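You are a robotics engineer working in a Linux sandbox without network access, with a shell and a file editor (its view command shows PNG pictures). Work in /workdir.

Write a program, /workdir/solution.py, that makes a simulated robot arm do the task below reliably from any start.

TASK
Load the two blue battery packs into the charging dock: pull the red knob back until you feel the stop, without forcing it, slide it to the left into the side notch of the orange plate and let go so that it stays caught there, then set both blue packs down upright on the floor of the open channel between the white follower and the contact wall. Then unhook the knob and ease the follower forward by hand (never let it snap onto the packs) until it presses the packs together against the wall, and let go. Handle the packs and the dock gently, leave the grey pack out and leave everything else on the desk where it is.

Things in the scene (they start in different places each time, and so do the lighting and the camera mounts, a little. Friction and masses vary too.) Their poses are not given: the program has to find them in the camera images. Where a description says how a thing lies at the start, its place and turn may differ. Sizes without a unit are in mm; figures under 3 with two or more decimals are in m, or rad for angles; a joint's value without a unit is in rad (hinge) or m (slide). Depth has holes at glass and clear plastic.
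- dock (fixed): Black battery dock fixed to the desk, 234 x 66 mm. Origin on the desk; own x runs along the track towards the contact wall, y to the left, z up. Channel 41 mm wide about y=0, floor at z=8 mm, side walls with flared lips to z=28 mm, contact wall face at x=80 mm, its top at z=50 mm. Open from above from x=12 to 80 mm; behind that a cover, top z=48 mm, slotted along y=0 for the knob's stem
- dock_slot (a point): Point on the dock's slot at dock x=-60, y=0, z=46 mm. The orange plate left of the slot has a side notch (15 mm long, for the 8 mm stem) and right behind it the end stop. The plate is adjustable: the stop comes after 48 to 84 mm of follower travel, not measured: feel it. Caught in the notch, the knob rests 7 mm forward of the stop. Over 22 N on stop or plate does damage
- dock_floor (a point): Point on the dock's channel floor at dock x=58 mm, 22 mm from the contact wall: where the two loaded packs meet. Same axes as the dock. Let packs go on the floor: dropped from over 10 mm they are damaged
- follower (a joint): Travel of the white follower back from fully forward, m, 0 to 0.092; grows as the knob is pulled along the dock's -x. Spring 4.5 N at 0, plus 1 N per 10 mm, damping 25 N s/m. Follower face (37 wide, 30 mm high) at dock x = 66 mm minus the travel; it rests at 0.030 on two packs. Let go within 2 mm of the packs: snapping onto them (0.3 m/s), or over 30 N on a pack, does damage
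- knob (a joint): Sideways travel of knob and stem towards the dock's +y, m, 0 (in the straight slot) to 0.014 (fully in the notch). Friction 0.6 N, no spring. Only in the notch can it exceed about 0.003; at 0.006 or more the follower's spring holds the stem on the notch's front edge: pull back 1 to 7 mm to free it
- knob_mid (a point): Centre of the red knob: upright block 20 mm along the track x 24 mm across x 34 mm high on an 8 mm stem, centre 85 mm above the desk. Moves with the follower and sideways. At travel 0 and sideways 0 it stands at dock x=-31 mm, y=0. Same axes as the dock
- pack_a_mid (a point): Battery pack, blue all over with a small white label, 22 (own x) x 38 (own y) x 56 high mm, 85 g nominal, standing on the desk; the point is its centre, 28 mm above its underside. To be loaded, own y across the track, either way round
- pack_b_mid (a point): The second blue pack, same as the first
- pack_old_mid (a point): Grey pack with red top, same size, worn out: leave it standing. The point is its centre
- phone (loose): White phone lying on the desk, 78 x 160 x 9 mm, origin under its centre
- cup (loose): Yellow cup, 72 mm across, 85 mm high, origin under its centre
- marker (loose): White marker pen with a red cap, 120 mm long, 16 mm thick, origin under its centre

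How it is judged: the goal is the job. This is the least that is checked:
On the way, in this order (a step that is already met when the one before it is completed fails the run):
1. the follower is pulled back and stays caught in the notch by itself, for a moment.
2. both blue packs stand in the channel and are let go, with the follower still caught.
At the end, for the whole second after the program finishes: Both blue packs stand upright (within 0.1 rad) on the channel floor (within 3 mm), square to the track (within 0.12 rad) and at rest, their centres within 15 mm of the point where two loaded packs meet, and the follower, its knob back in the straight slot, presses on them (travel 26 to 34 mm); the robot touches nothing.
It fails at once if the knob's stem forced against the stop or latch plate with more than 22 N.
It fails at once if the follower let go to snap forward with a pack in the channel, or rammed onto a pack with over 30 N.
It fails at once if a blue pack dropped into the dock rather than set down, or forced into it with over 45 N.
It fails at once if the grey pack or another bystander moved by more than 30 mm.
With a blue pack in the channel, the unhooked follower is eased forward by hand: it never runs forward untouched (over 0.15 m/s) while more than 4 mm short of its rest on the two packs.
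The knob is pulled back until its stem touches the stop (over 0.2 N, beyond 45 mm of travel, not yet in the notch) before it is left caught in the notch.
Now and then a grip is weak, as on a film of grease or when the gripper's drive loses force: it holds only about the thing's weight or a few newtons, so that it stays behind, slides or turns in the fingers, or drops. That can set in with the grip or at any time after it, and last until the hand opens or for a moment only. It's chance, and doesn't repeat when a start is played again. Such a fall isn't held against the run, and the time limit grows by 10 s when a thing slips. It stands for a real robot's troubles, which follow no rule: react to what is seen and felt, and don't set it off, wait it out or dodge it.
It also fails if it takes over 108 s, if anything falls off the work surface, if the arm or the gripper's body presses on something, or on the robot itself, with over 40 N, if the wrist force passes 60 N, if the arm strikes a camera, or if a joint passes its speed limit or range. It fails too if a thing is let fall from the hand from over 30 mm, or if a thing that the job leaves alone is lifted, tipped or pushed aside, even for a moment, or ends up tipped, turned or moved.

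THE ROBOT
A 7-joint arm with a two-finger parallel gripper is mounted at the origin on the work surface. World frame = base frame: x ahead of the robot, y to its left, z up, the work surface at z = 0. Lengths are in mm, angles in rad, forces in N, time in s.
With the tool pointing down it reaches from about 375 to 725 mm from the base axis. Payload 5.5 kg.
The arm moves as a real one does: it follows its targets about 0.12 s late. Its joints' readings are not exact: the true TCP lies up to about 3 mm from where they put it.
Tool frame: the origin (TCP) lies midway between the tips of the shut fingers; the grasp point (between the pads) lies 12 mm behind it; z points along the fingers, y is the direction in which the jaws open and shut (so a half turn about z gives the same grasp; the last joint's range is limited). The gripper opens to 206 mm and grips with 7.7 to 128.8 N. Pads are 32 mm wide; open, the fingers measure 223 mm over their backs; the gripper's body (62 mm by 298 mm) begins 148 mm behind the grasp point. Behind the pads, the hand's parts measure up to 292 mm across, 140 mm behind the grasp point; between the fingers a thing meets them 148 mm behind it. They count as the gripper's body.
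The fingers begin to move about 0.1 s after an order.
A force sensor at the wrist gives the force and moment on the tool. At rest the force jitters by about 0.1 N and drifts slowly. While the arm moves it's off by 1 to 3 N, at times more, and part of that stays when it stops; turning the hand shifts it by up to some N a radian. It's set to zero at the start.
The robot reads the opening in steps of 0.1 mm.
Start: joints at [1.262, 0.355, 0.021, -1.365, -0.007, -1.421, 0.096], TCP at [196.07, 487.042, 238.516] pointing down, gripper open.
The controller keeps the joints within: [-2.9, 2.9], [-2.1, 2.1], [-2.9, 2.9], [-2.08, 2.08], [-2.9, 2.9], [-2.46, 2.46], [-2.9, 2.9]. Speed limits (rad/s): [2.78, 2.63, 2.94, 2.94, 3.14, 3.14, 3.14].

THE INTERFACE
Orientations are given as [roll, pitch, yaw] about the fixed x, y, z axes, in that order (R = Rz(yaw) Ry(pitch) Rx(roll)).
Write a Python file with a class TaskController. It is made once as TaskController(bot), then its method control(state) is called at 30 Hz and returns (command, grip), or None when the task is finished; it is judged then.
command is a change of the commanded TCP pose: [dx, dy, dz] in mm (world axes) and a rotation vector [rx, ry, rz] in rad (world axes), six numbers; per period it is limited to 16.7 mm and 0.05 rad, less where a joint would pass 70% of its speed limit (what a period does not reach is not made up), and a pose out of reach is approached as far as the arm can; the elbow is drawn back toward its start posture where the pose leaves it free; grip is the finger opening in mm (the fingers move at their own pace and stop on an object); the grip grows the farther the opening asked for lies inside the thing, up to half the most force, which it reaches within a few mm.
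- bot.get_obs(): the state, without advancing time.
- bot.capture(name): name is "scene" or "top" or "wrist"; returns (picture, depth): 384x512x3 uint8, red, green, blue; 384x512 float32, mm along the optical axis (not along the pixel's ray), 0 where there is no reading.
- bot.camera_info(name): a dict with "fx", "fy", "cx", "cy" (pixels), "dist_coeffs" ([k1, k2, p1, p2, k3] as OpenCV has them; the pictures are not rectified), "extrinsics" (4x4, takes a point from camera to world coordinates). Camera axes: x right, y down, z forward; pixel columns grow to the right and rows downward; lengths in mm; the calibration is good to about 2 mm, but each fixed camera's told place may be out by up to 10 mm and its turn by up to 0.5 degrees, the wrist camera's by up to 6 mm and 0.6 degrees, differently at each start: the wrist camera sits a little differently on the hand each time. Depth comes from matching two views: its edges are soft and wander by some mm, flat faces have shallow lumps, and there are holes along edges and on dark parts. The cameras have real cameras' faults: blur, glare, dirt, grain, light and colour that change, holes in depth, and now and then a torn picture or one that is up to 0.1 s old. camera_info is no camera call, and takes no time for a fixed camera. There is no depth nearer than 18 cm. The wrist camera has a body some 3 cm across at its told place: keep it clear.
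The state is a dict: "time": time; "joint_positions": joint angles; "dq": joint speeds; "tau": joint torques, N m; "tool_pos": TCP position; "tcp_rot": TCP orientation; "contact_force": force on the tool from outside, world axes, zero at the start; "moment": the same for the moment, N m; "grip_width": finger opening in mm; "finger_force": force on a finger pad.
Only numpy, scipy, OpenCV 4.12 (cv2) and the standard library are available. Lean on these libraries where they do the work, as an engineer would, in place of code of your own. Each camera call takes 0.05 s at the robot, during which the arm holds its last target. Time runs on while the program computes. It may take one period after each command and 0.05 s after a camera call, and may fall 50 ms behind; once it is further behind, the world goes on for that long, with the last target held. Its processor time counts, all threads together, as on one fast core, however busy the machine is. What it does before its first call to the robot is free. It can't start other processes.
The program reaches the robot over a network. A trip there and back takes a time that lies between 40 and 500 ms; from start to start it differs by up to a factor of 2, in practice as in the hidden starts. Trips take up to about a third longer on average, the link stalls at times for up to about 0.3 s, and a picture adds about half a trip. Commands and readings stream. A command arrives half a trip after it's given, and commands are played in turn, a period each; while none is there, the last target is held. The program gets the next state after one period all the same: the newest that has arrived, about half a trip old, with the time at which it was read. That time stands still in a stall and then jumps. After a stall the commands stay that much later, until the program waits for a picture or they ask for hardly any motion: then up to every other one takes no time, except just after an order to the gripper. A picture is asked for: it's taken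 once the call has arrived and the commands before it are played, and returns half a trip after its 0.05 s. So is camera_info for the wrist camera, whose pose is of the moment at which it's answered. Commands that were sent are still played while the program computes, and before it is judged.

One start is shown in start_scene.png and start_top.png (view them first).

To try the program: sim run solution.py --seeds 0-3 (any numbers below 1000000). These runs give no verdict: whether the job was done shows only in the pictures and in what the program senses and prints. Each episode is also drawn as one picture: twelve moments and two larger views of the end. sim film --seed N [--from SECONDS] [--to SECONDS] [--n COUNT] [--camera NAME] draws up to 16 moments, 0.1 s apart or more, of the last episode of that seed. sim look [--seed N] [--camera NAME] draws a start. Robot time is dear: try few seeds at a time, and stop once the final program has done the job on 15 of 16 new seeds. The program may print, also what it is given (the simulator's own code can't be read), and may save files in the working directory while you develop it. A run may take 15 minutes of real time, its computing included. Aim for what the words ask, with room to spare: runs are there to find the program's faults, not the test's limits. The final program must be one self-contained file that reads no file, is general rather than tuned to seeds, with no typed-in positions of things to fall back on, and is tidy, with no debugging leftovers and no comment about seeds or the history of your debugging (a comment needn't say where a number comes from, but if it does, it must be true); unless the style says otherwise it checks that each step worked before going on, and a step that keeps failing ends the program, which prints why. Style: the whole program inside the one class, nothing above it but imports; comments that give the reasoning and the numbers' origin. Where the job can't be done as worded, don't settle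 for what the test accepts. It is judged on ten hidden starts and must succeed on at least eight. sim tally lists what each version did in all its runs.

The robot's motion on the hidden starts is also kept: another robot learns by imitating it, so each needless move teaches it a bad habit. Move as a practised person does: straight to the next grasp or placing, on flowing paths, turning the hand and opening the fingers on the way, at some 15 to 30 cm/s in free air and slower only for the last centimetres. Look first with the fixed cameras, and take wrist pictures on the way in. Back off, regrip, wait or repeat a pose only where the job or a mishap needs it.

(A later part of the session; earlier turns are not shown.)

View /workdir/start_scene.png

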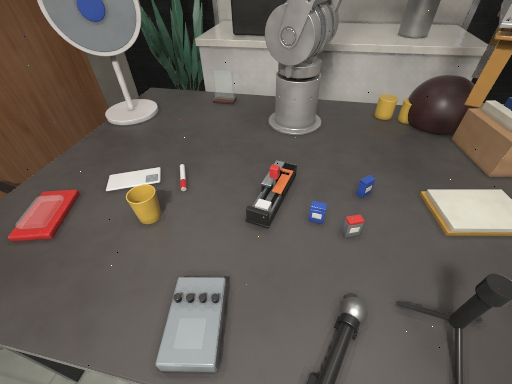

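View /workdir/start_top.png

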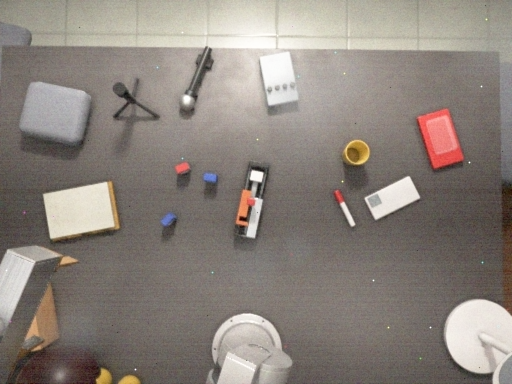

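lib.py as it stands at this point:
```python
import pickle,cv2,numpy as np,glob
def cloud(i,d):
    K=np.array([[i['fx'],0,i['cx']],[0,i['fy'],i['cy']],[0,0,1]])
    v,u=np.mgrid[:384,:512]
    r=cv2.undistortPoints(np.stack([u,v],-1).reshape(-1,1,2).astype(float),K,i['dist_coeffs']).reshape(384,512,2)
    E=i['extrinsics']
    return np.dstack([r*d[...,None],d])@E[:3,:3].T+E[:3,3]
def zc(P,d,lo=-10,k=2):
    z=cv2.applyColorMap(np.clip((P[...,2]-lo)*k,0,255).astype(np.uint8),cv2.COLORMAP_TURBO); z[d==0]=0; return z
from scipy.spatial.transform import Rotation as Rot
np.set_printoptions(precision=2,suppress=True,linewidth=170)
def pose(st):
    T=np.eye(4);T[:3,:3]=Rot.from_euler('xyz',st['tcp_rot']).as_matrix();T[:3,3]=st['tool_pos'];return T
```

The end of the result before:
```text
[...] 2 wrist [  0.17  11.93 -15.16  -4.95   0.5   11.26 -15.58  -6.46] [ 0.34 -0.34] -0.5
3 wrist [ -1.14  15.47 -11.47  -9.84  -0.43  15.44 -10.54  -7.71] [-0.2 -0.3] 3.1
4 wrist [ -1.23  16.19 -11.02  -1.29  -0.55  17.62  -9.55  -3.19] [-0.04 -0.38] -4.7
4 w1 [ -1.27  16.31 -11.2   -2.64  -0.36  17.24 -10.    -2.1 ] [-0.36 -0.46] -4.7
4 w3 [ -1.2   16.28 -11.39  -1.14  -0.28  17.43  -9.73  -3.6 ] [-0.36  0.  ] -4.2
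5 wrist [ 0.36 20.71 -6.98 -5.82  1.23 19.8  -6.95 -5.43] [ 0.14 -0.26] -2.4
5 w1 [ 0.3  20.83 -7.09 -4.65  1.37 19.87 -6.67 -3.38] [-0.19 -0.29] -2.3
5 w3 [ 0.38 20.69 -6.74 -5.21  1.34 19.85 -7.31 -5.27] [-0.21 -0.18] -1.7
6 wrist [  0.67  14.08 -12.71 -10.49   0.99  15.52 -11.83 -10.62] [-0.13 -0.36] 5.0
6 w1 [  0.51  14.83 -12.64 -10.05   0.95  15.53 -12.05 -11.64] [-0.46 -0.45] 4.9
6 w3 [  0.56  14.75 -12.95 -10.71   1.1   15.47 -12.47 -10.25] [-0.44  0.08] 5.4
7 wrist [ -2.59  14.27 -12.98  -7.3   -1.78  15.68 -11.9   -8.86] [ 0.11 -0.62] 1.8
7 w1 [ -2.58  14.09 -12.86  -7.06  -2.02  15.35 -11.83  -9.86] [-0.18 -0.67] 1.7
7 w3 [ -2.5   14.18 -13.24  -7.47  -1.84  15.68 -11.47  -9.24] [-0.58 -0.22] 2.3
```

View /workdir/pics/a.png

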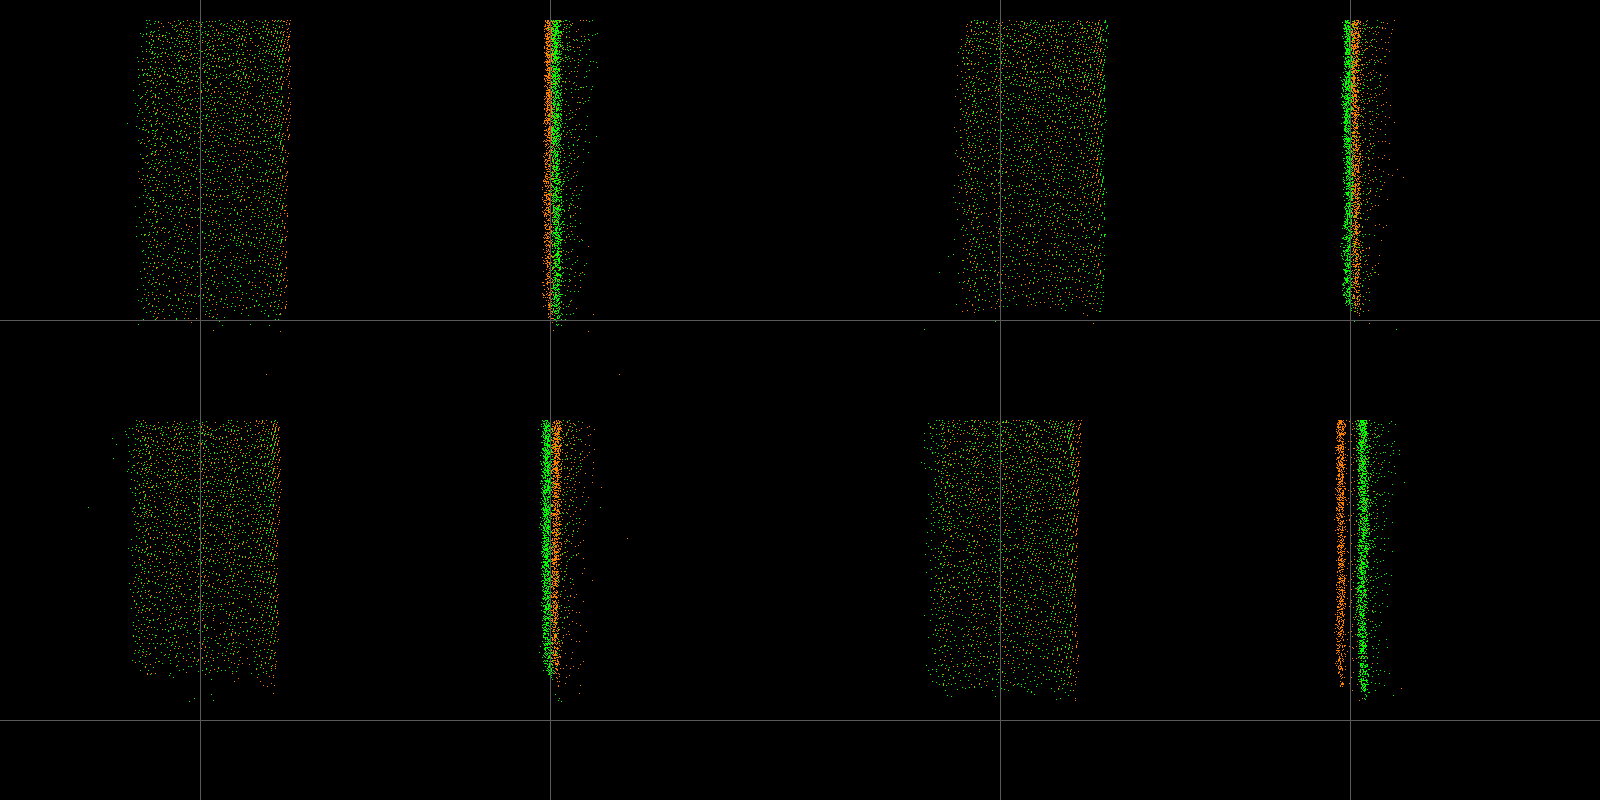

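```bash
cd /workdir; cat > v.py <<'E'
from lib import *
from scipy import ndimage as ndi, optimize as opt
def calib(i,d,H,w):
    Pt=cloud(dict(i,extrinsics=H),d)
    f=(cv2.erode((d>0).astype(np.uint8),np.ones((3,3)))>0)&(Pt[...,2]<-12)&(Pt[...,2]>-40)&(abs(Pt[...,0])<30)
    c=[]
    for sg in (-1,1):
        G=Pt[f&(abs(Pt[...,1]-sg*w/2)<12)]; y=np.median(G[:,1]); G=G[abs(G[:,1]-y)<1.5]
        c.append([np.percentile(G[:,0],[4,96]).mean(),y])
    c=np.array(c); a=np.arctan2(c[1,0]-c[0,0],c[1,1]-c[0,1]); C=np.eye(4); C[:3,:3]=Rot.from_euler('z',a).as_matrix(); C[:2,3]=-C[:2,:2]@c.mean(0)
    return C@H
def level(P,d,piv):
    Q=P[(d>0)&(abs(P[...,2])<14)][::7]
    for _ in range(4):
        A=np.c_[Q[:,:2]-piv[:2],np.ones(len(Q))];w=np.linalg.lstsq(A,Q[:,2],rcond=None)[0];r=Q[:,2]-A@w;Q=Q[abs(r)<2.5*r.std()]
    R=Rot.from_rotvec([-w[1],w[0],0]).as_matrix()
    return (P-piv)@R.T+piv-[0,0,w[2]]
boxes=[(-140,94,-33,33,8),(-140,80,-26,-20.5,28),(-140,80,20.5,26,28),(-140,-20,-33,-5,48),(-90,-20,5,33,48),(80,94,-30,30,50),(36,66,-18.5,18.5,38),(-41,-21,-12,12,102),(-31,40,-8,8,22)]
gx,gy=np.meshgrid(np.arange(-170,130,.5),np.arange(-60,60,.5),indexing='ij')
M=np.zeros(gx.shape)
for a,b,c,e,h in boxes: m=(gx>=a)&(gx<=b)&(gy>=c)&(gy<=e); M[m]=np.maximum(M[m],h)
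def loc(Q,x):
    c,s=np.cos(x[2]),np.sin(x[2]); return (Q[:,:2]-x[:2])@np.array([[c,-s],[s,c]])
rows=[]
for s in range(4,8):
  o=pickle.load(open('d/q%d.pkl'%s,'rb'))
  H=np.linalg.inv(pose(o['wrist'][2]))@o['wrist'][0]['extrinsics']
  for c in ['w1','w3']:
    i,caps,st=o[c]; im,d=caps[0]
    if c=='w1': Hc=calib(i,d,H,st['grip_width'])
    P=level(cloud(dict(i,extrinsics=pose(st)@Hc),d),d,st['tool_pos'])
    ok=(d>0)&(P[...,2]<112)
    if c=='w1':
        a=st['tcp_rot'][2]-np.pi/2; k=P[ok&(P[...,2]>95)&(np.linalg.norm(P[...,:2]-st['tool_pos'][:2],axis=-1)<60)].mean(0)
        x=np.array([k[0]+31*np.cos(a),k[1]+31*np.sin(a),a])
    Q=P[ok]; C=im[ok]; L=loc(Q,x); m=(abs(L[:,1])<45)&(L[:,0]>-155)&(L[:,0]<110); Q=Q[m];C=C[m]
    for sg in (6,2.5):
        Mb=ndi.gaussian_filter(M,sg)
        def res(x):
            L=loc(Q,x); return ndi.map_coordinates(Mb,[(L[:,0]+170)*2,(L[:,1]+60)*2],order=1)-Q[:,2]
        x=opt.least_squares(res,x,loss='soft_l1',f_scale=4,x_scale=[1,1,.01]).x
    print(s,c,x[:2],round(np.degrees(x[2]),2))
    L=loc(Q,x); img=np.zeros((400,1150,3),np.uint8); col=cv2.applyColorMap(np.clip(Q[:,2]*4.5+10,0,255).astype(np.uint8)[:,None],cv2.COLORMAP_TURBO)[:,0]
    for k in np.argsort(Q[:,2]): cv2.circle(img,(int(round((L[k,0]+160)*4)),int(round((50-L[k,1])*4))),2,col[k].tolist(),-1)
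    for a,b,cc,e,h in boxes: cv2.rectangle(img,(int((a+160)*4),int((50-cc)*4)),(int((b+160)*4),int((50-e)*4)),(255,255,255))
    rows.append(img)
cv2.imwrite('pics/a.png',np.vstack([np.hstack(rows[k:k+2]) for k in (0,2,4,6)]))
E
python3 v.py
```

View /workdir/pics/a.png

```text
4 w1 [610.34 -15.66] -14.47
4 w3 [608.63 -13.5 ] -14.14
5 w1 [594.96 -45.34] -7.5
5 w3 [593.29 -42.72] -7.91
6 w1 [ 569.45 -132.53] -4.48
6 w3 [ 567.48 -129.52] -4.71
7 w1 [ 563.95 -109.05] -9.62
7 w3 [ 562.55 -106.36] -9.53
```

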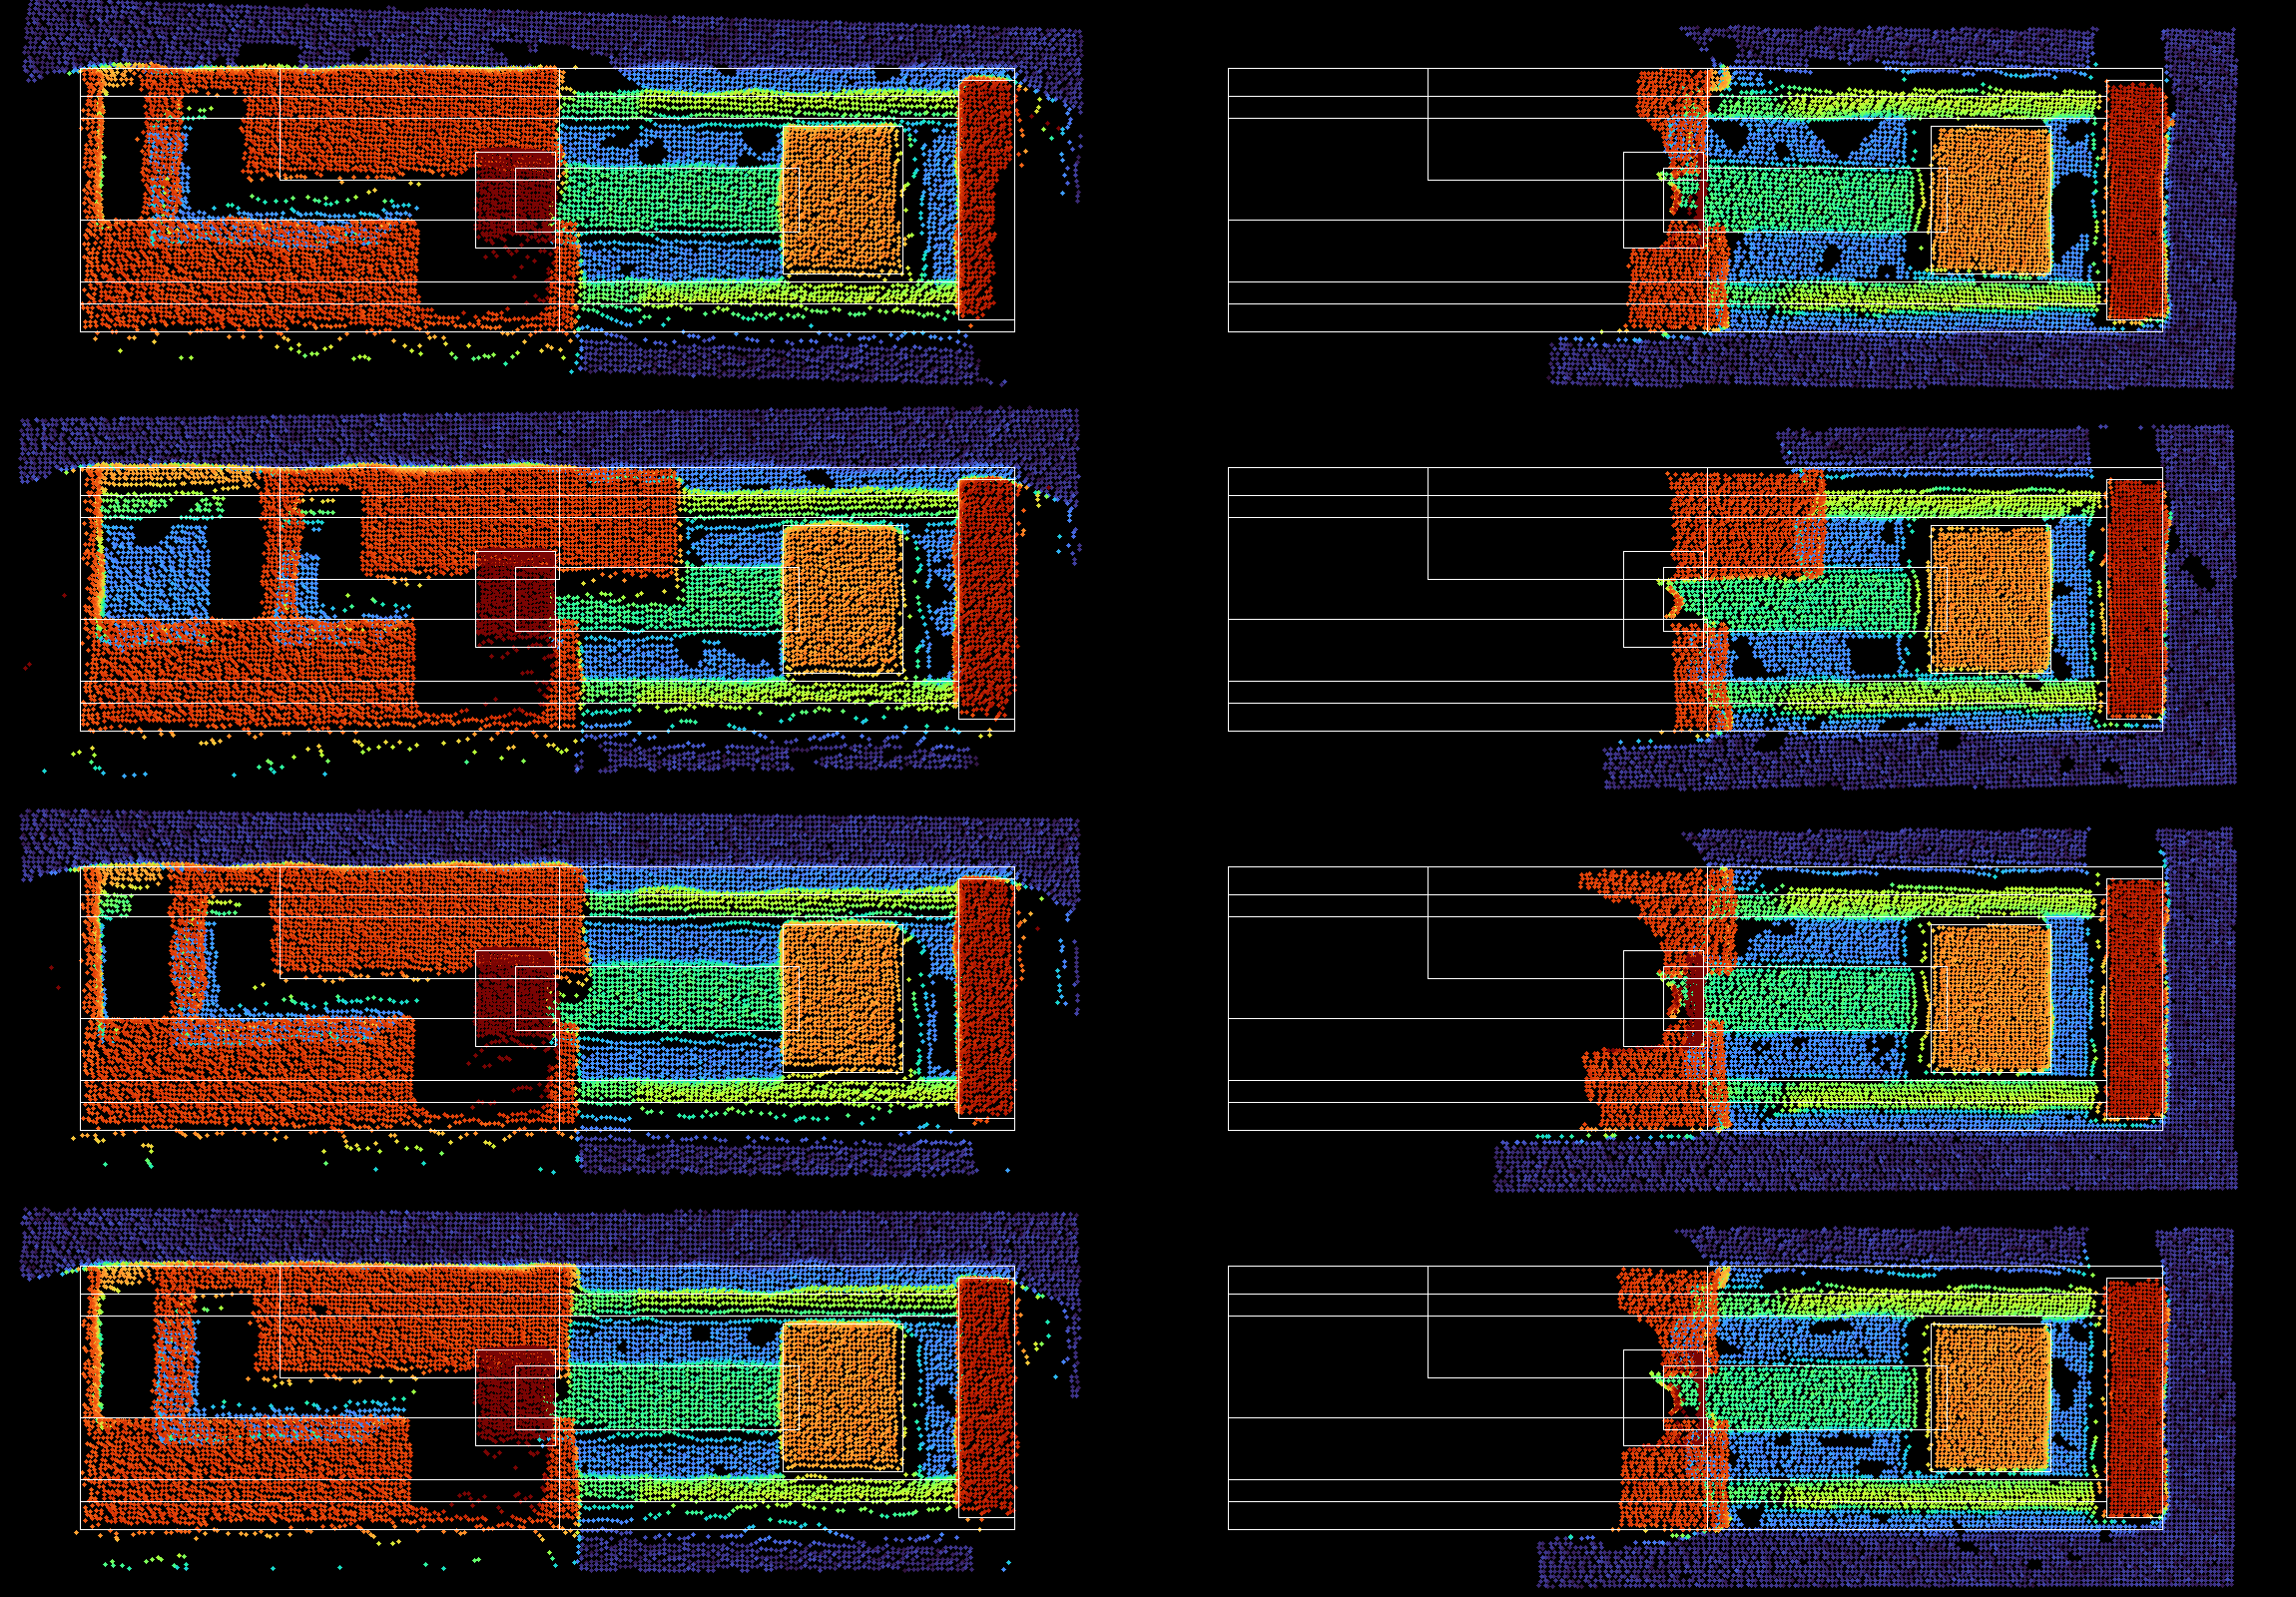

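```bash
cd /workdir; cat > solution.py <<'E'
import cv2
import numpy as np
from scipy import ndimage, optimize
from scipy.spatial.transform import Rotation, Slerp


class TaskController:
    """Loads the two blue packs into the spring-loaded dock.

    The job is written as generators that yield one command per period.
    Lengths are in mm, forces in N. A planar pose is (x, y, yaw).
    """

    class Failed(Exception):
        """A step keeps failing; the message says why."""

    RATE = 30.0
    FAST = 250.0
    TURN = 1.2
    TRIES = 3

    KNOB_X = -31.0
    KNOB_TIP_Z = 76.0
    FLOOR_Z = 8.0
    PACK = (22.0, 38.0, 56.0)
    PACK_TIP_Z = 33.0
    PAD_SHIFT = 5.0
    SLOTS = (65.4, 39.8)
    CARRY_Z = 76.0
    DOCK_BOXES = ((-140, 94, -33, 33, 8), (-140, 80, -27, -20.5, 27), (-140, 80, 20.5, 27, 27),
                  (-140, -15, -33, -5, 48), (-70, -24, 6, 33, 48), (80, 94, -30, 30, 50),
                  (36, 66, -18.5, 18.5, 38), (-31, 36, -8, 8, 20), (-41, -21, -12, 12, 102))

    def __init__(self, bot):
        self.dock_model = self.height_model(self.DOCK_BOXES)
        self.pack_models = {h: self.height_model([(-a / 2, a / 2, -b / 2, b / 2, h)])
                            for a, b, h in ((22, 38, 56), (56, 22, 38), (56, 38, 22))}
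        self.bot = bot
        self.rays = {}
        self.state = None
        self.job = self.run()

    def control(self, state):
        self.stalled = self.state is not None and state["time"] <= self.state["time"]
        self.state = state
        try:
            return next(self.job), self.grip
        except StopIteration:
            print("done: both packs are loaded and pressed against the wall")
        except self.Failed as why:
            print("giving up:", why)
        return None

    def run(self):
        self.pos, self.rot = self.tool_pose()
        self.grip = self.state["grip_width"]
        self.survey()
        yield from self.inspect_dock()
        yield from self.latch()
        for slot in self.SLOTS:
            yield from self.load(slot)
        yield from self.unlatch()

    # ------------------------------------------------------------------ geometry

    @staticmethod
    def down(yaw):
        return Rotation.from_euler("xyz", [np.pi, 0.0, yaw])

    @staticmethod
    def to_world(pose, x, y, z):
        c, s = np.cos(pose[2]), np.sin(pose[2])
        return np.array([pose[0] + c * x - s * y, pose[1] + s * x + c * y, z])

    @staticmethod
    def to_local(pose, points):
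        c, s = np.cos(pose[2]), np.sin(pose[2])
        return (points[..., :2] - pose[:2]) @ np.array([[c, -s], [s, c]])

    @staticmethod
    def nearest_turn(yaw, reference):
        return reference + (yaw - reference + np.pi / 2) % np.pi - np.pi / 2

    def tool_pose(self):
        return np.array(self.state["tool_pos"]), Rotation.from_euler("xyz", self.state["tcp_rot"])

    def dock_axis(self, x, y):
        return self.to_world((0.0, 0.0, self.dock[2]), x, y, 0.0)

    # -------------------------------------------------------------------- motion

    def step(self, pos, rot):
        command = np.r_[pos - self.pos, (rot * self.rot.inv()).as_rotvec()]
        self.pos, self.rot = pos, rot
        return command

    def hold(self, seconds):
        for _ in range(round(seconds * self.RATE)):
            yield np.zeros(6)

    def move(self, *legs, blend=0.4, abort=None):
        """Flow through legs of (position, rotation, speed[, finger opening])."""
        times, points, rots, grips = [0.0], [self.pos], [self.rot], []
        for pos, rot, speed, *grip in legs:
            turn = (rot * rots[-1].inv()).magnitude()
            grips += [(times[-1] + blend / 2, g) for g in grip]
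            times.append(times[-1] + max(np.linalg.norm(pos - points[-1]) / speed, turn / self.TURN, 1e-3))
            points.append(pos)
            rots.append(rot)
        window = np.hanning(round(blend * self.RATE) + 2)[1:-1]
        t = np.clip(np.arange(1 - len(window), times[-1] * self.RATE + len(window)) / self.RATE, 0, times[-1])
        quats = Slerp(times, Rotation.concatenate(rots))(t).as_quat()
        quats[1:] *= np.cumprod(np.sign(np.sum(quats[1:] * quats[:-1], axis=1)))[:, None]
        raw = [np.interp(t, times, axis) for axis in np.transpose(points)] + list(quats.T)
        path = np.transpose([np.convolve(axis, window / window.sum(), "valid") for axis in raw])
        for i, row in enumerate(path):
            if abort is not None and abort():
                return False
            while grips and grips[0][0] <= i / self.RATE:
                self.grip = grips.pop(0)[1]
            yield self.step(row[:3], Rotation.from_quat(row[3:]))
        return True

    def settle(self, tolerance=2.0):
        for _ in range(45):
            pos, rot = self.tool_pose()
            if np.linalg.norm(pos - self.pos) < tolerance and (rot * self.rot.inv()).magnitude() < 0.01:
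                return
            yield np.zeros(6)

    def creep(self, direction, speed, distance, felt):
        start = self.pos
        while not felt():
            if (self.tool_pose()[0] - start) @ direction > distance or (self.pos - start) @ direction > distance + 4:
                return False
            yield self.step(self.pos + direction * (0.0 if self.stalled else speed / self.RATE), self.rot)
        return True

    def fingers(self, opening):
        self.grip = opening
        start, widths = self.state["grip_width"], []
        for _ in range(45):
            yield np.zeros(6)
            if not self.stalled:
                widths.append(self.state["grip_width"])
            if len(widths) >= 3 and abs(widths[-1] - start) > 1 and np.ptp(widths[-3:]) < 0.35:
                return

    def force(self, direction):
        return self.state["contact_force"] @ direction

    # -------------------------------------------------------------------- vision

    def camera_points(self, name, info, depth):
        if name not in self.rays:
            matrix = np.array([[info["fx"], 0, info["cx"]], [0, info["fy"], info["cy"]], [0, 0, 1]])
            pixels = np.mgrid[:depth.shape[0], :depth.shape[1]][::-1].reshape(2, -1).T.astype(np.float32)
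            rays = cv2.undistortPoints(pixels[:, None], matrix, np.asarray(info["dist_coeffs"], float))
            self.rays[name] = np.c_[rays[:, 0], np.ones(len(rays), np.float32)].reshape(*depth.shape, 3)
        return self.rays[name] * depth[..., None]

    @staticmethod
    def transform(matrix, points):
        return cv2.transform(points, matrix[:3].astype(np.float32))

    def level(self, points, valid, picture, pivot):
        sample = valid[::4, ::4] & (np.abs(points[::4, ::4, 2]) < 25)
        desk, colours = points[::4, ::4][sample].astype(float), picture[::4, ::4][sample]
        if len(desk) < 300:
            raise self.Failed("the camera does not show the desk")
        design = np.c_[desk[:, :2] - pivot[:2], np.ones(len(desk))]
        error = desk[:, 2] - np.median(desk[:, 2])
        for _ in range(4):
            keep = np.abs(error) < 3.5 * np.median(np.abs(error))
            plane = np.linalg.lstsq(design[keep], desk[keep, 2], rcond=None)[0]
            error = desk[:, 2] - design @ plane
        fix = np.eye(4)
        fix[:3, :3] = Rotation.from_rotvec([-plane[1], plane[0], 0.0]).as_matrix()
        fix[:3, 3] = pivot - fix[:3, :3] @ pivot - [0.0, 0.0, plane[2]]
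        grey = np.median(colours[keep], axis=0) + 1.0
        colour = picture[valid] * (grey.mean() / grey).astype(np.float32)
        return self.transform(fix, points)[valid], colour / (colour.sum(axis=1, keepdims=True) + 30.0)

    def fixed_view(self, name):
        info = self.bot.camera_info(name)
        picture, depth = self.bot.capture(name)
        points = self.transform(info["extrinsics"], self.camera_points(name, info, depth))
        reach = np.hypot(points[..., 0], points[..., 1])
        return self.level(points, (depth > 0) & (reach > 250) & (reach < 850), picture, info["extrinsics"][:3, 3])

    def tool_matrix(self):
        pos, rot = self.tool_pose()
        matrix = np.eye(4)
        matrix[:3, :3], matrix[:3, 3] = rot.as_matrix(), pos
        return matrix

    def wrist_view(self, calibrate=False):
        yield from self.settle()
        picture, depth = self.bot.capture("wrist")
        self.state = self.bot.get_obs()
        points = self.camera_points("wrist", self.wrist_info, depth)
        if calibrate:
            self.calibrate(points, depth)
        hand = self.transform(self.hand_eye, points)
        side = np.abs(hand[..., 1]) - self.state["grip_width"] / 2
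        finger = (hand[..., 2] < 8) & (np.abs(hand[..., 0]) < 22) & (side > -2) & (side < 25)
        tool = self.tool_matrix()
        return self.level(self.transform(tool, hand), (depth > 0) & ~finger, picture, tool[:3, 3])

    def calibrate(self, points, depth):
        hand = self.transform(self.hand_eye, points)
        hand = hand[ndimage.binary_erosion(depth > 0, np.ones((3, 3)))]
        hand = hand[(hand[:, 2] > -40) & (hand[:, 2] < -12) & (np.abs(hand[:, 0]) < 30)]
        centres = []
        for side in (-1, 1):
            pad = hand[np.abs(hand[:, 1] - side * self.state["grip_width"] / 2) < 12]
            if len(pad) < 100:
                return
            y = np.median(pad[:, 1])
            centres.append([np.percentile(pad[np.abs(pad[:, 1] - y) < 1.5, 0], [4, 96]).mean(), y])
        fix = np.eye(4)
        fix[:3, :3] = Rotation.from_euler("z", np.arctan2(*np.subtract(centres[1], centres[0]))).as_matrix()
        fix[:2, 3] = [2.0, 0.0] - fix[:2, :2] @ np.mean(centres, axis=0)
        self.hand_eye = fix @ self.hand_eye

    @staticmethod
    def height_model(boxes):
        x, y = np.mgrid[-170:130:0.5, -60:60:0.5] + 0.25
        height = np.zeros(x.shape)
        for x0, x1, y0, y1, top in boxes:
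            height = np.maximum(height, top * ((x > x0) & (x < x1) & (y > y0) & (y < y1)))
        return [ndimage.gaussian_filter(height, sigma) for sigma in (7.0, 2.5)]

    def height_error(self, pose, heights, points):
        cells = (self.to_local(pose, points) + [169.75, 59.75]) * 2
        return ndimage.map_coordinates(heights, cells.T, order=1) - points[:, 2]

    def fit(self, model, points, pose):
        points = points[::1 + len(points) // 6000].astype(float)
        for heights in model:
            pose = optimize.least_squares(self.height_error, pose, args=(heights, points), loss="soft_l1",
                                          f_scale=4.0, x_scale=[1.0, 1.0, 0.01], ftol=1e-5, max_nfev=20).x
        return pose, np.mean(np.abs(self.height_error(pose, model[-1], points)) < 10.0)

    @staticmethod
    def clusters(points, cell=4.0):
        if not len(points):
            return []
        index = ((points[:, :2] - points[:, :2].min(axis=0)) / cell).astype(int)
        grid = np.zeros(index.max(axis=0) + 1, bool)
        grid[tuple(index.T)] = True
        labels, count = ndimage.label(grid, np.ones((3, 3)))
        labels = labels[tuple(index.T)]
        return [points[labels == k] for k in range(1, count + 1) if np.count_nonzero(labels == k) >= 6]

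    def find_dock(self, view):
        points, colour = view
        red = colour[:, 0] - colour[:, 1:].max(axis=1) > 0.04
        best = (None, 0.0)
        for knob in self.clusters(points[red & (points[:, 2] > 75) & (points[:, 2] < 120)]):
            centre = np.median(knob, axis=0)
            near = points[np.linalg.norm(points[:, :2] - centre[:2], axis=1) < 150]
            near = near[::1 + len(near) // 3000]
            poses = [np.r_[self.to_world((*centre[:2], yaw), -self.KNOB_X, 0, 0)[:2], yaw]
                     for yaw in np.arange(-np.pi, np.pi, 0.1)]
            pose = min(poses, key=lambda p: np.abs(self.height_error(p, self.dock_model[0], near)).sum())
            best = max(best, self.fit_dock(points, pose), key=lambda found: found[1])
        return best

    def fit_dock(self, points, pose):
        x, y = self.to_local(pose, points).T
        return self.fit(self.dock_model, points[(x > -155) & (x < 110) & (np.abs(y) < 45)], pose)

    def find_stop(self, points):
        eye = (self.tool_matrix() @ self.hand_eye)[:3, 3]
        points = points[points[:, 2] < 54]
        x, y = self.to_local(self.dock, eye + (points - eye) * ((eye[2] - 48) / (eye[2] - points[:, 2:]))).T
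        band = (y > 9) & (y < 20) & (x > -133) & (x < 25)
        x, solid = x[band], points[band, 2] > 41
        travels = np.arange(44.0, 88.0, 0.25)
        u = x + 35 + travels[:, None]
        agree = np.mean((((u > -10) & (u < 0)) | ((u > 15) & (u < 95))) == solid, axis=1)
        return travels[np.argmax(agree)], agree.max()

    def find_packs(self, view):
        points, colour = view
        blue = colour[:, 2] - colour[:, 0] > 0.07
        packs = []
        for blob in self.clusters(points[blue & (points[:, 2] > 14) & (points[:, 2] < 90)]):
            top = np.percentile(blob[:, 2], 85)
            face = blob[blob[:, 2] > top - 8]
            centre, size, angle = cv2.minAreaRect(face[:, :2].astype(np.float32))
            if not (25 < max(size) < 70 and 12 < min(size) < 50):
                continue
            height = min(self.pack_models, key=lambda h: abs(h - top))
            yaw = np.radians(angle) + (np.pi / 2 if (size[0] > size[1]) == (height == 56) else 0.0)
            near = points[np.linalg.norm(points[:, :2] - centre, axis=1) < np.hypot(*size) / 2 + 8]
            pose, score = self.fit(self.pack_models[height], near, np.r_[centre, yaw])
            packs.append({"pose": pose, "height": height, "top": top, "score": score})
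        return packs

    # ----------------------------------------------------------------- the steps

    def survey(self):
        self.wrist_info = self.bot.camera_info("wrist")
        self.hand_eye = np.linalg.inv(self.tool_matrix()) @ self.wrist_info["extrinsics"]
        self.dock, self.packs = None, []
        for name in ("top", "scene") * self.TRIES:
            view = self.fixed_view(name)
            if self.dock is None:
                pose, score = self.find_dock(view)
                print("dock", name, pose, score)
                self.dock = pose if score > 0.5 else None
            if len(self.packs) != 2:
                self.packs = self.find_packs(view)
                print(self.packs)
            if self.dock is not None and len(self.packs) == 2:
                return
        raise self.Failed("the fixed cameras do not show the dock and two blue packs")

    def inspect_dock(self):
        self.knob_rot = self.down(self.dock[2] + np.pi / 2)
        yield from self.move((self.to_world(self.dock, -25, 20, 165), self.knob_rot, 280.0), blend=0.7)
        for _ in range(self.TRIES):
            points = (yield from self.wrist_view(calibrate=True))[0]
            pose, score = self.fit_dock(points, self.dock)
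            self.dock, score = self.fit_dock(points, pose)
            self.stop, agree = self.find_stop(points)
            print("dock", self.dock, score, self.stop, agree)
            if score > 0.6 and agree > 0.9:
                self.knob_rot = self.down(self.dock[2] + np.pi / 2)
                return
        raise self.Failed("the wrist camera does not show the dock clearly")

    def knob_at(self, travel, side, rise=0.0):
        return self.to_world(self.dock, self.KNOB_X - travel, side, self.KNOB_TIP_Z + rise)

    def travel(self):
        return self.KNOB_X - self.to_local(self.dock, self.tool_pose()[0])[0]

    def latch(self):
        rot, ahead = self.knob_rot, self.dock_axis(1, 0)
        yield from self.move((self.knob_at(1, 0, 35), rot, 150.0, 40.0), (self.knob_at(1, 0), rot, 90.0))
        yield from self.settle()
        yield from self.fingers(17.0)
        yield from self.move((self.knob_at(self.stop - 5, 1), rot, 70.0))
        yield from self.settle()
        spring = self.force(ahead)
        ok = yield from self.creep(-ahead, 4.0, 12.0, lambda: self.force(ahead) > spring + 3.5)
        stop = self.travel()
        print("stop", ok, stop, self.stop, spring, self.state["time"])
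        yield from self.move((self.knob_at(stop - 3.5, 1), rot, 25.0), (self.knob_at(stop - 3.5, 12), rot, 25.0), blend=0.2)
        yield from self.settle()
        spring = self.force(ahead)
        ok = yield from self.creep(ahead, 6.0, 9.0, lambda: self.force(ahead) < spring - 4.5)
        self.caught = self.travel()
        print("caught", ok, self.caught, spring, self.state["time"])
        yield from self.fingers(44.0)
        self.exit = [(self.knob_at(self.caught, 12, 45), rot, 150.0)]

    def load(self, slot):
        pack = min(self.packs, key=lambda p: np.linalg.norm(p["pose"][:2] - self.pos[:2]))
        self.packs = [p for p in self.packs if p is not pack]
        pose = np.r_[pack["pose"][:2], self.nearest_turn(pack["pose"][2], self.dock[2])]
        yield from self.move(*self.exit, (self.to_world(pose, -30, 0, 115), self.down(pose[2]), self.FAST, 54.0))
        view = yield from self.wrist_view()
        pack = min(self.find_packs(view), key=lambda p: np.linalg.norm(p["pose"][:2] - pose[:2]))
        print("pack", pose, pack)
        pose = np.r_[pack["pose"][:2], self.nearest_turn(pack["pose"][2], pose[2])]
        rot = self.down(pose[2])
        yield from self.move((self.to_world(pose, -self.PAD_SHIFT, 0, 75), rot, 150.0),
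                             (self.to_world(pose, -self.PAD_SHIFT, 0, self.PACK_TIP_Z), rot, 90.0))
        yield from self.settle()
        yield from self.fingers(36.0)
        high = self.PACK_TIP_Z + self.CARRY_Z
        square = self.down(self.dock[2])
        x = slot - self.PAD_SHIFT
        yield from self.move((self.to_world(pose, -self.PAD_SHIFT, 0, high), rot, 150.0),
                             (self.to_world(self.dock, x, 0, high), square, 220.0))
        view = yield from self.wrist_view()
        low = self.PACK_TIP_Z + self.FLOOR_Z
        yield from self.move((self.to_world(self.dock, x, 0, low + 30), square, 100.0),
                             (self.to_world(self.dock, x, 0, low + 4), square, 40.0))
        yield from self.settle()
        up = np.array([0.0, 0.0, 1.0])
        base = self.force(up)
        ok = yield from self.creep(-up, 6.0, 9.0, lambda: self.force(up) > base + 3.0)
        print("floor", ok, self.state["tool_pos"][2] - low, self.state["time"])
        yield from self.fingers(54.0)
        self.exit = [(self.to_world(self.dock, x, 0, 100), square, 150.0)]

    def unlatch(self):
        rot, ahead = self.knob_rot, self.dock_axis(1, 0)
        lift, square, speed = self.exit[0]
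        yield from self.move((lift + [0, 0, 25], square, speed), (self.knob_at(self.caught + 1, 12, 50), rot, 200.0, 40.0))
        view = yield from self.wrist_view()
        print([(self.to_local(self.dock, p["pose"]), p["pose"][2] - self.dock[2], p["top"]) for p in self.find_packs(view)])
        yield from self.move((self.knob_at(self.caught + 1, 12), rot, 100.0))
        yield from self.settle()
        yield from self.fingers(17.0)
        yield from self.move((self.knob_at(self.caught + 4, 12), rot, 25.0), (self.knob_at(self.caught + 4, 0.5), rot, 25.0), blend=0.2)
        yield from self.move((self.knob_at(40, 0.5), rot, 40.0), (self.knob_at(34, 0.5), rot, 15.0))
        yield from self.settle()
        spring = self.force(ahead)
        ok = yield from self.creep(ahead, 4.0, 9.0, lambda: self.force(ahead) < spring - 4.0)
        print("pressed", ok, self.travel(), spring, self.state["time"])
        yield from self.fingers(44.0)
        yield from self.move((self.pos + [0, 0, 60], rot, 150.0))
        yield from self.settle()
E
cat > hook.py <<'E'

import pickle as _pk, os as _os
_Base = TaskController
class _Bot:
    def __init__(s,b): s.b=b; s.caps=[]; s.info={}
    def get_obs(s): return s.b.get_obs()
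    def camera_info(s,n):
        i=s.b.camera_info(n); s.info[n]=i; return i
    def capture(s,n):
        r=s.b.capture(n); s.caps.append((n,r,s.b.get_obs())); return r
class TaskController(_Base):
    def __init__(s,bot):
        np.set_printoptions(precision=2,suppress=True,linewidth=200)
        s._b=_Bot(bot); s._log=[]; super().__init__(s._b)
    def _dump(s):
        _pk.dump(dict(log=s._log,caps=s._b.caps,info=s._b.info,dock=s.dock,he=s.hand_eye),open('/workdir/d/r_%d.pkl'%_os.getpid(),'wb'))
    def control(s,st):
        if not s._log: print('PID',_os.getpid())
        try: r=super().control(st)
        except Exception:
            s._dump(); raise
        g=s.job; names=[]
        while g is not None and hasattr(g,'gi_code'): names.append(g.gi_code.co_name); g=g.gi_yieldfrom
        s._log.append((st,s.pos.copy(),s.grip,'/'.join(names[1:])))
        if r is None: s._dump()
        return r
E
cat > go.sh <<'E'
#!/bin/bash
cd /workdir; cat solution.py hook.py $2 > dev.py; sim run dev.py --seeds $1 > out.txt; grep -v -e PID -e drawn out.txt
python3 - <<'P'
import re,os
t=open('/workdir/out.txt').read()
for blk in re.split(r'\n(?=seed \d+:)',t):
    s=re.match(r'seed (\d+):',blk); p=re.search(r'PID (\d+)',blk)
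    if s and p and os.path.exists('/workdir/d/r_%s.pkl'%p[1]): os.rename('/workdir/d/r_%s.pkl'%p[1],'/workdir/d/r%s.pkl'%s[1])
P
E
chmod +x go.sh
cat > off.py <<'E'
from lib import *
import time
from solution import TaskController as TC
class B:
    def camera_info(s,n): return o[n][0]
    def capture(s,n): return o[n][1][0]
for s in range(8):
    o=pickle.load(open('d/q%d.pkl'%s,'rb')); c=TC(B())
    for n in ('top','scene'):
        t=time.time(); v=c.fixed_view(n); d=c.find_dock(v); p=c.find_packs(v)
        print(s,n,d[0],round(d[1],2),[(q['pose'],q['height'],round(q['top']),round(q['score'],2)) for q in p],round(time.time()-t,2))
E
python3 off.py
```

```text
0 top [495.18 -37.95  -0.3 ] 0.79 [(array([435.26, 190.55,   0.19]), 56, 57, np.float64(0.84)), (array([645.28, 111.66,   0.29]), 56, 57, np.float64(0.78))] 0.38
0 scene [486.54 -42.58  -0.3 ] 0.66 [(array([426.22, 184.49,   0.2 ]), 56, 56, np.float64(0.61)), (array([633.82, 108.93,   0.31]), 56, 56, np.float64(0.66)), (array([819.34, 121.7 ,   2.22]), 38, 36, np.float64(0.83))] 0.63
1 top [ 625.47 -107.28    0.2 ] 0.78 [(array([474.81, 254.2 ,   0.23]), 56, 56, np.float64(0.78)), (array([565.39, 308.82,   0.39]), 56, 56, np.float64(0.77))] 0.26
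1 scene [ 633.14 -114.72    0.2 ] 0.71 [(array([480.5 , 246.12,   0.27]), 56, 55, np.float64(0.6)), (array([570.38, 300.41,   0.55]), 56, 56, np.float64(0.65))] 0.36
2 top [ 472.1  -173.25   -0.24] 0.77 [(array([497.09, 159.21,   0.  ]), 56, 56, np.float64(0.85)), (array([556.62, 242.77,   0.73]), 56, 58, np.float64(0.74))] 0.36
2 scene [ 629.94 -389.94    4.01] 0.64 [(array([487.44, 157.7 ,   0.09]), 56, 56, np.float64(0.58)), (array([550.08, 242.16,   0.71]), 56, 56, np.float64(0.67))] 0.61
3 top [ 522.62 -137.27    0.05] 0.79 [(array([455.94, 192.32,  -0.17]), 56, 57, np.float64(0.83)), (array([517.  , 254.02,   0.03]), 56, 54, np.float64(0.84))] 0.25
3 scene [ 521.2  -134.16    0.05] 0.64 [(array([451.79, 195.96,   3.05]), 56, 55, np.float64(0.58)), (array([512.08, 254.76,  -0.07]), 56, 56, np.float64(0.62))] 0.45
4 top [609.82 -11.53  -0.27] 0.79 [(array([457.03, 234.22,   0.67]), 56, 57, np.float64(0.79)), (array([630.09,  80.49,   0.04]), 56, 55, np.float64(0.81))] 0.32
4 scene [610.72 -12.25  -0.25] 0.69 [(array([454.21, 229.14,   0.75]), 56, 55, np.float64(0.57)), (array([627.16,  78.86,  -0.01]), 56, 57, np.float64(0.66))] 0.51
5 top [595.74 -41.22  -0.13] 0.81 [(array([474.73, 114.4 ,   3.1 ]), 56, 56, np.float64(0.88))] 0.17
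5 scene [602.05 -42.49  -0.13] 0.7 [(array([388.26, 329.55,   3.1 ]), 56, 55, np.float64(0.62)), (array([479.18, 110.28,   3.11]), 56, 55, np.float64(0.6)), (array([774.29, 189.86,  -0.48]), 38, 41, np.float64(0.77))] 1.0
6 top [ 566.47 -124.41   -0.07] 0.79 [(array([505.75, 231.61,   2.42]), 56, 57, np.float64(0.86)), (array([688.56, 105.46,   2.31]), 56, 56, np.float64(0.76))] 0.25
6 scene [ 575.5  -127.41   -0.08] 0.69 [(array([515.13, 226.43,   2.51]), 56, 55, np.float64(0.66)), (array([695.54, 100.02,   2.36]), 56, 56, np.float64(0.71))] 1.08
7 top [ 558.24 -105.86   -0.16] 0.81 [(array([453.13,  63.38,   2.98]), 56, 57, np.float64(0.86)), (array([561.45, 280.16,   0.36]), 56, 55, np.float64(0.76))] 0.32
7 scene [ 567.76 -361.53   -2.74] 0.67 [(array([458.74,  68.87,   2.95]), 56, 56, np.float64(0.59)), (array([568.38, 280.48,   0.45]), 56, 56, np.float64(0.67))] 0.39
```

```bash
cd /workdir; python3 - <<'E'
s=open('solution.py').read()
a=s.index("        return pose, np.mean(np.abs(self.height_error(pose, model[-1]"); b=s.index("    @staticmethod\n    def clusters")
s=s[:a]+'''        error = self.height_error(pose, model[-1], points)
        raised = np.maximum(points[:, 2], points[:, 2] + error) > 15
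        return pose, np.count_nonzero(raised & (np.abs(error) < 10)) / (np.count_nonzero(raised) + 20)

'''+s[b:]
a=s.index("        red = colour[:, 0]"); b=s.index("    def fit_dock")
s=s[:a]+'''        warm = (colour[:, 0] - colour[:, 1] > 0.04) & (colour[:, 0] - colour[:, 2] > 0.04)
        best = (None, 0.0)
        for low, high, anchors in ((75, 120, [(self.KNOB_X, 0)]), (40, 56, [(-65, 19), (-50, 19), (-35, 19)])):
            for blob in self.clusters(points[warm & (points[:, 2] > low) & (points[:, 2] < high)]):
                centre = np.median(blob, axis=0)
                near = points[np.linalg.norm(points[:, :2] - centre[:2], axis=1) < 150]
                near = near[::1 + len(near) // 2000]
                poses = [np.r_[self.to_world((*centre[:2], yaw), -x, -y, 0)[:2], yaw]
                         for yaw in np.arange(-np.pi, np.pi, 0.1) for x, y in anchors]
                pose = min(poses, key=lambda p: np.abs(self.height_error(p, self.dock_model[0], near)).sum())
                best = max(best, self.fit_dock(points, pose), key=lambda found: found[1])
            if best[1] > 0.45:
                return best[0]
        return None

'''+s[b:]
s=s.replace('''                pose, score = self.find_dock(view)
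                print("dock", name, pose, score)
                self.dock = pose if score > 0.5 else None
            if len(self.packs) != 2:
                self.packs = self.find_packs(view)
                print(self.packs)
''','''                self.dock = self.find_dock(view)
            for pack in self.find_packs(view):
                known = any(np.linalg.norm(pack["pose"][:2] - p["pose"][:2]) < 35 for p in self.packs)
                if pack["height"] == 56 and not known and len(self.packs) < 2:
                    self.packs.append(pack)
''')
s=s.replace("reach < 850","reach < 820")
s=s.replace("            if best[1] > 0.45:","            print(best)\n            if best[1] > 0.45:")
open('solution.py','w').write(s)
E
cat > off.py <<'E'
from lib import *
import time
from solution import TaskController as TC
class B:
    def camera_info(s,n): return o[n][0]
    def capture(s,n): return o[n][1][0]
for s in range(8):
    o=pickle.load(open('d/q%d.pkl'%s,'rb')); c=TC(B())
    for n in ('top','scene'):
        t=time.time(); v=c.fixed_view(n); d=c.find_dock(v); p=c.find_packs(v)
        bl=lambda q:np.percentile((v[1][:,2]-v[1][:,0])[(np.linalg.norm(v[0][:,:2]-q['pose'][:2],axis=1)<14)&(v[0][:,2]>30)],[20,50,80])
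        print('  ',s,n,d,[(q['pose'],q['height'],round(float(q['score']),2),bl(q)) for q in p],round(time.time()-t,2))
E
python3 off.py; sed -i '/print(best)/d' solution.py; ./go.sh 4-5
```

```text
(array([495.14, -38.04,  -0.3 ]), np.float64(0.675017397355602))
   0 top [495.14 -38.04  -0.3 ] [(array([435.22, 190.47,   0.19]), 56, 0.65, array([0.1 , 0.11, 0.12])), (array([645.24, 111.58,   0.29]), 56, 0.59, array([0.18, 0.21, 0.22]))] 0.34
(array([486.55, -42.58,  -0.3 ]), np.float64(0.49555837563451777))
   0 scene [486.55 -42.58  -0.3 ] [(array([426.23, 184.48,   0.2 ]), 56, 0.37, array([0.18, 0.21, 0.24])), (array([633.83, 108.92,   0.31]), 56, 0.47, array([0.21, 0.25, 0.27]))] 0.48
(array([ 625.54, -107.06,    0.2 ]), np.float64(0.671863926293409))
   1 top [ 625.54 -107.06    0.2 ] [(array([474.86, 254.42,   0.23]), 56, 0.61, array([0.22, 0.25, 0.27])), (array([565.44, 309.04,   0.39]), 56, 0.57, array([0.21, 0.25, 0.27]))] 0.2
(array([ 633.12, -114.71,    0.2 ]), np.float64(0.5537072243346007))
   1 scene [ 633.12 -114.71    0.2 ] [(array([480.48, 246.13,   0.27]), 56, 0.36, array([0.12, 0.13, 0.22])), (array([570.36, 300.43,   0.55]), 56, 0.44, array([0.13, 0.15, 0.2 ]))] 0.26
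(array([ 471.84, -173.25,   -0.24]), np.float64(0.6564245810055865))
   2 top [ 471.84 -173.25   -0.24] [(array([496.82, 159.22,   0.  ]), 56, 0.6, array([0.22, 0.25, 0.26])), (array([556.35, 242.78,   0.73]), 56, 0.55, array([0.19, 0.21, 0.22]))] 0.35
(array([ 466.05, -171.57,   -0.26]), np.float64(0.4709141274238227))
   2 scene [ 466.05 -171.57   -0.26] [(array([487.44, 157.67,   0.09]), 56, 0.33, array([0.27, 0.3 , 0.31])), (array([550.08, 242.13,   0.71]), 56, 0.45, array([0.26, 0.3 , 0.31]))] 0.53
(array([ 522.75, -137.4 ,    0.05]), np.float64(0.6758865248226951))
   3 top [ 522.75 -137.4     0.05] [(array([456.07, 192.19,  -0.17]), 56, 0.64, array([0.15, 0.16, 0.17])), (array([517.13, 253.88,   0.03]), 56, 0.64, array([0.14, 0.16, 0.17]))] 0.24
(array([ 521.19, -134.14,    0.05]), np.float64(0.4644772117962466))
   3 scene [ 521.19 -134.14    0.05] [(array([451.78, 195.98,   3.05]), 56, 0.31, array([0.27, 0.29, 0.3 ])), (array([512.07, 254.78,  -0.07]), 56, 0.47, array([0.24, 0.3 , 0.31]))] 0.38
(array([609.74, -11.65,  -0.27]), np.float64(0.6733812949640288))
   4 top [609.74 -11.65  -0.27] [(array([456.95, 234.1 ,   0.67]), 56, 0.59, array([0.21, 0.24, 0.26])), (array([630.01,  80.37,   0.04]), 56, 0.63, array([0.19, 0.22, 0.23]))] 0.33
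(array([610.73, -12.27,  -0.25]), np.float64(0.5090634441087614))
   4 scene [610.73 -12.27  -0.25] [(array([454.22, 229.13,   0.75]), 56, 0.34, array([0.22, 0.23, 0.24])), (array([627.16,  78.85,  -0.01]), 56, 0.48, array([0.11, 0.12, 0.22]))] 0.58
(array([595.82, -41.06,  -0.13]), np.float64(0.6799714896650035))
   5 top [595.82 -41.06  -0.13] [(array([474.81, 114.56,   3.1 ]), 56, 0.7, array([0.15, 0.17, 0.18]))] 0.12
(array([602.07, -42.47,  -0.13]), np.float64(0.5332656170644997))
   5 scene [602.07 -42.47  -0.13] [(array([388.28, 329.57,   3.1 ]), 56, 0.39, array([0.21, 0.27, 0.32])), (array([479.2 , 110.3 ,   3.11]), 56, 0.36, array([0.22, 0.28, 0.31])), (array([774.29, 189.87,  -0.47]), 38, 0.7, array([-0.01,  0.03,  0.06]))] 0.73
(array([ 566.47, -124.35,   -0.07]), np.float64(0.6746478873239437))
   6 top [ 566.47 -124.35   -0.07] [(array([505.75, 231.68,   2.42]), 56, 0.67, array([0.21, 0.24, 0.26])), (array([688.56, 105.53,   2.31]), 56, 0.56, array([0.2 , 0.24, 0.27]))] 0.25
(array([ 575.53, -127.4 ,   -0.08]), np.float64(0.5268935236004391))
   6 scene [ 575.53 -127.4    -0.08] [(array([515.16, 226.45,   2.51]), 56, 0.44, array([0.16, 0.18, 0.21])), (array([695.57, 100.03,   2.36]), 56, 0.52, array([0.14, 0.15, 0.17]))] 0.89
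(array([ 558.06, -105.78,   -0.16]), np.float64(0.6942321056289089))
   7 top [ 558.06 -105.78   -0.16] [(array([452.93,  63.47,   2.98]), 56, 0.67, array([0.21, 0.23, 0.25])), (array([561.27, 280.24,   0.36]), 56, 0.54, array([0.21, 0.23, 0.24]))] 0.35
(array([ 563.11, -101.79,   -0.17]), np.float64(0.49374061091637456))
   7 scene [ 563.11 -101.79   -0.17] [(array([458.74,  68.84,   2.95]), 56, 0.36, array([0.27, 0.3 , 0.31])), (array([568.37, 280.45,   0.45]), 56, 0.44, array([0.27, 0.28, 0.29]))] 0.39
seed 4: ran (44.88 s, 0.27 s of it while the program computed)
  peaks (forces smoothed over 0.04 s; joint_speed as a share of its limit): {'wrist_N': 57.53, 'joint_speed': 0.38}
  printed:
    dock [611.13 -12.4   -0.25] 0.6736507936507936 78.75 0.9945184025058731
    stop True 79.34118979355802 78.75 12.082820283798501 9.825
    caught True 71.85154988237626 12.988842286458214 13.3583
    pack [628.48  79.98  -0.08] {'pose': array([629.25,  76.66,  -0.02]), 'height': 56, 'top': np.float32(56.578712), 'score': np.float64(0.7737556561085973)}
    floor True -1.725348098791656 23.0083
    pack [455.49 235.84   0.73] {'pose': array([458.6 , 230.17,   0.73]), 'height': 56, 'top': np.float32(56.635136), 'score': np.float64(0.7556766575840145)}
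    floor True 0.06639045647884956 32.9083
    [(array([47.59,  8.69]), np.float64(1.5732643585725181), np.float32(64.217705))]
    pressed True 29.744724147212054 2.417054271309274 41.725
    done: both packs are loaded and pressed against the wall
seed 5: ran (48.58 s, 0.17 s of it while the program computed)
  peaks (forces smoothed over 0.04 s; joint_speed as a share of its limit): {'wrist_N': 34.44, 'joint_speed': 0.44}
  printed:
    dock [595.67 -43.62  -0.13] 0.6801645049035115 50.25 0.9934747145187602
    stop True 50.32323324237748 50.25 9.098976504531635 10.5583
    caught True 42.79342249821792 8.007908289043321 14.025
    pack [474.53 114.43  -0.08] {'pose': array([475.92, 109.86,   3.06]), 'height': 56, 'top': np.float32(56.51559), 'score': np.float64(0.7983271375464684)}
    floor True -1.4964012641860336 24.3083
    pack [388.17 330.56  -0.01] {'pose': array([388.46, 330.14,   3.09]), 'height': 56, 'top': np.float32(56.616405), 'score': np.float64(0.7890841813135985)}
    floor True 0.20747940183596114 35.8833
    [(array([44.22,  8.89]), np.float64(1.5192628919475553), np.float32(64.30021))]
    pressed True 30.294743194364763 5.419807243048983 45.3917
    done: both packs are loaded and pressed against the wall
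2 run
```

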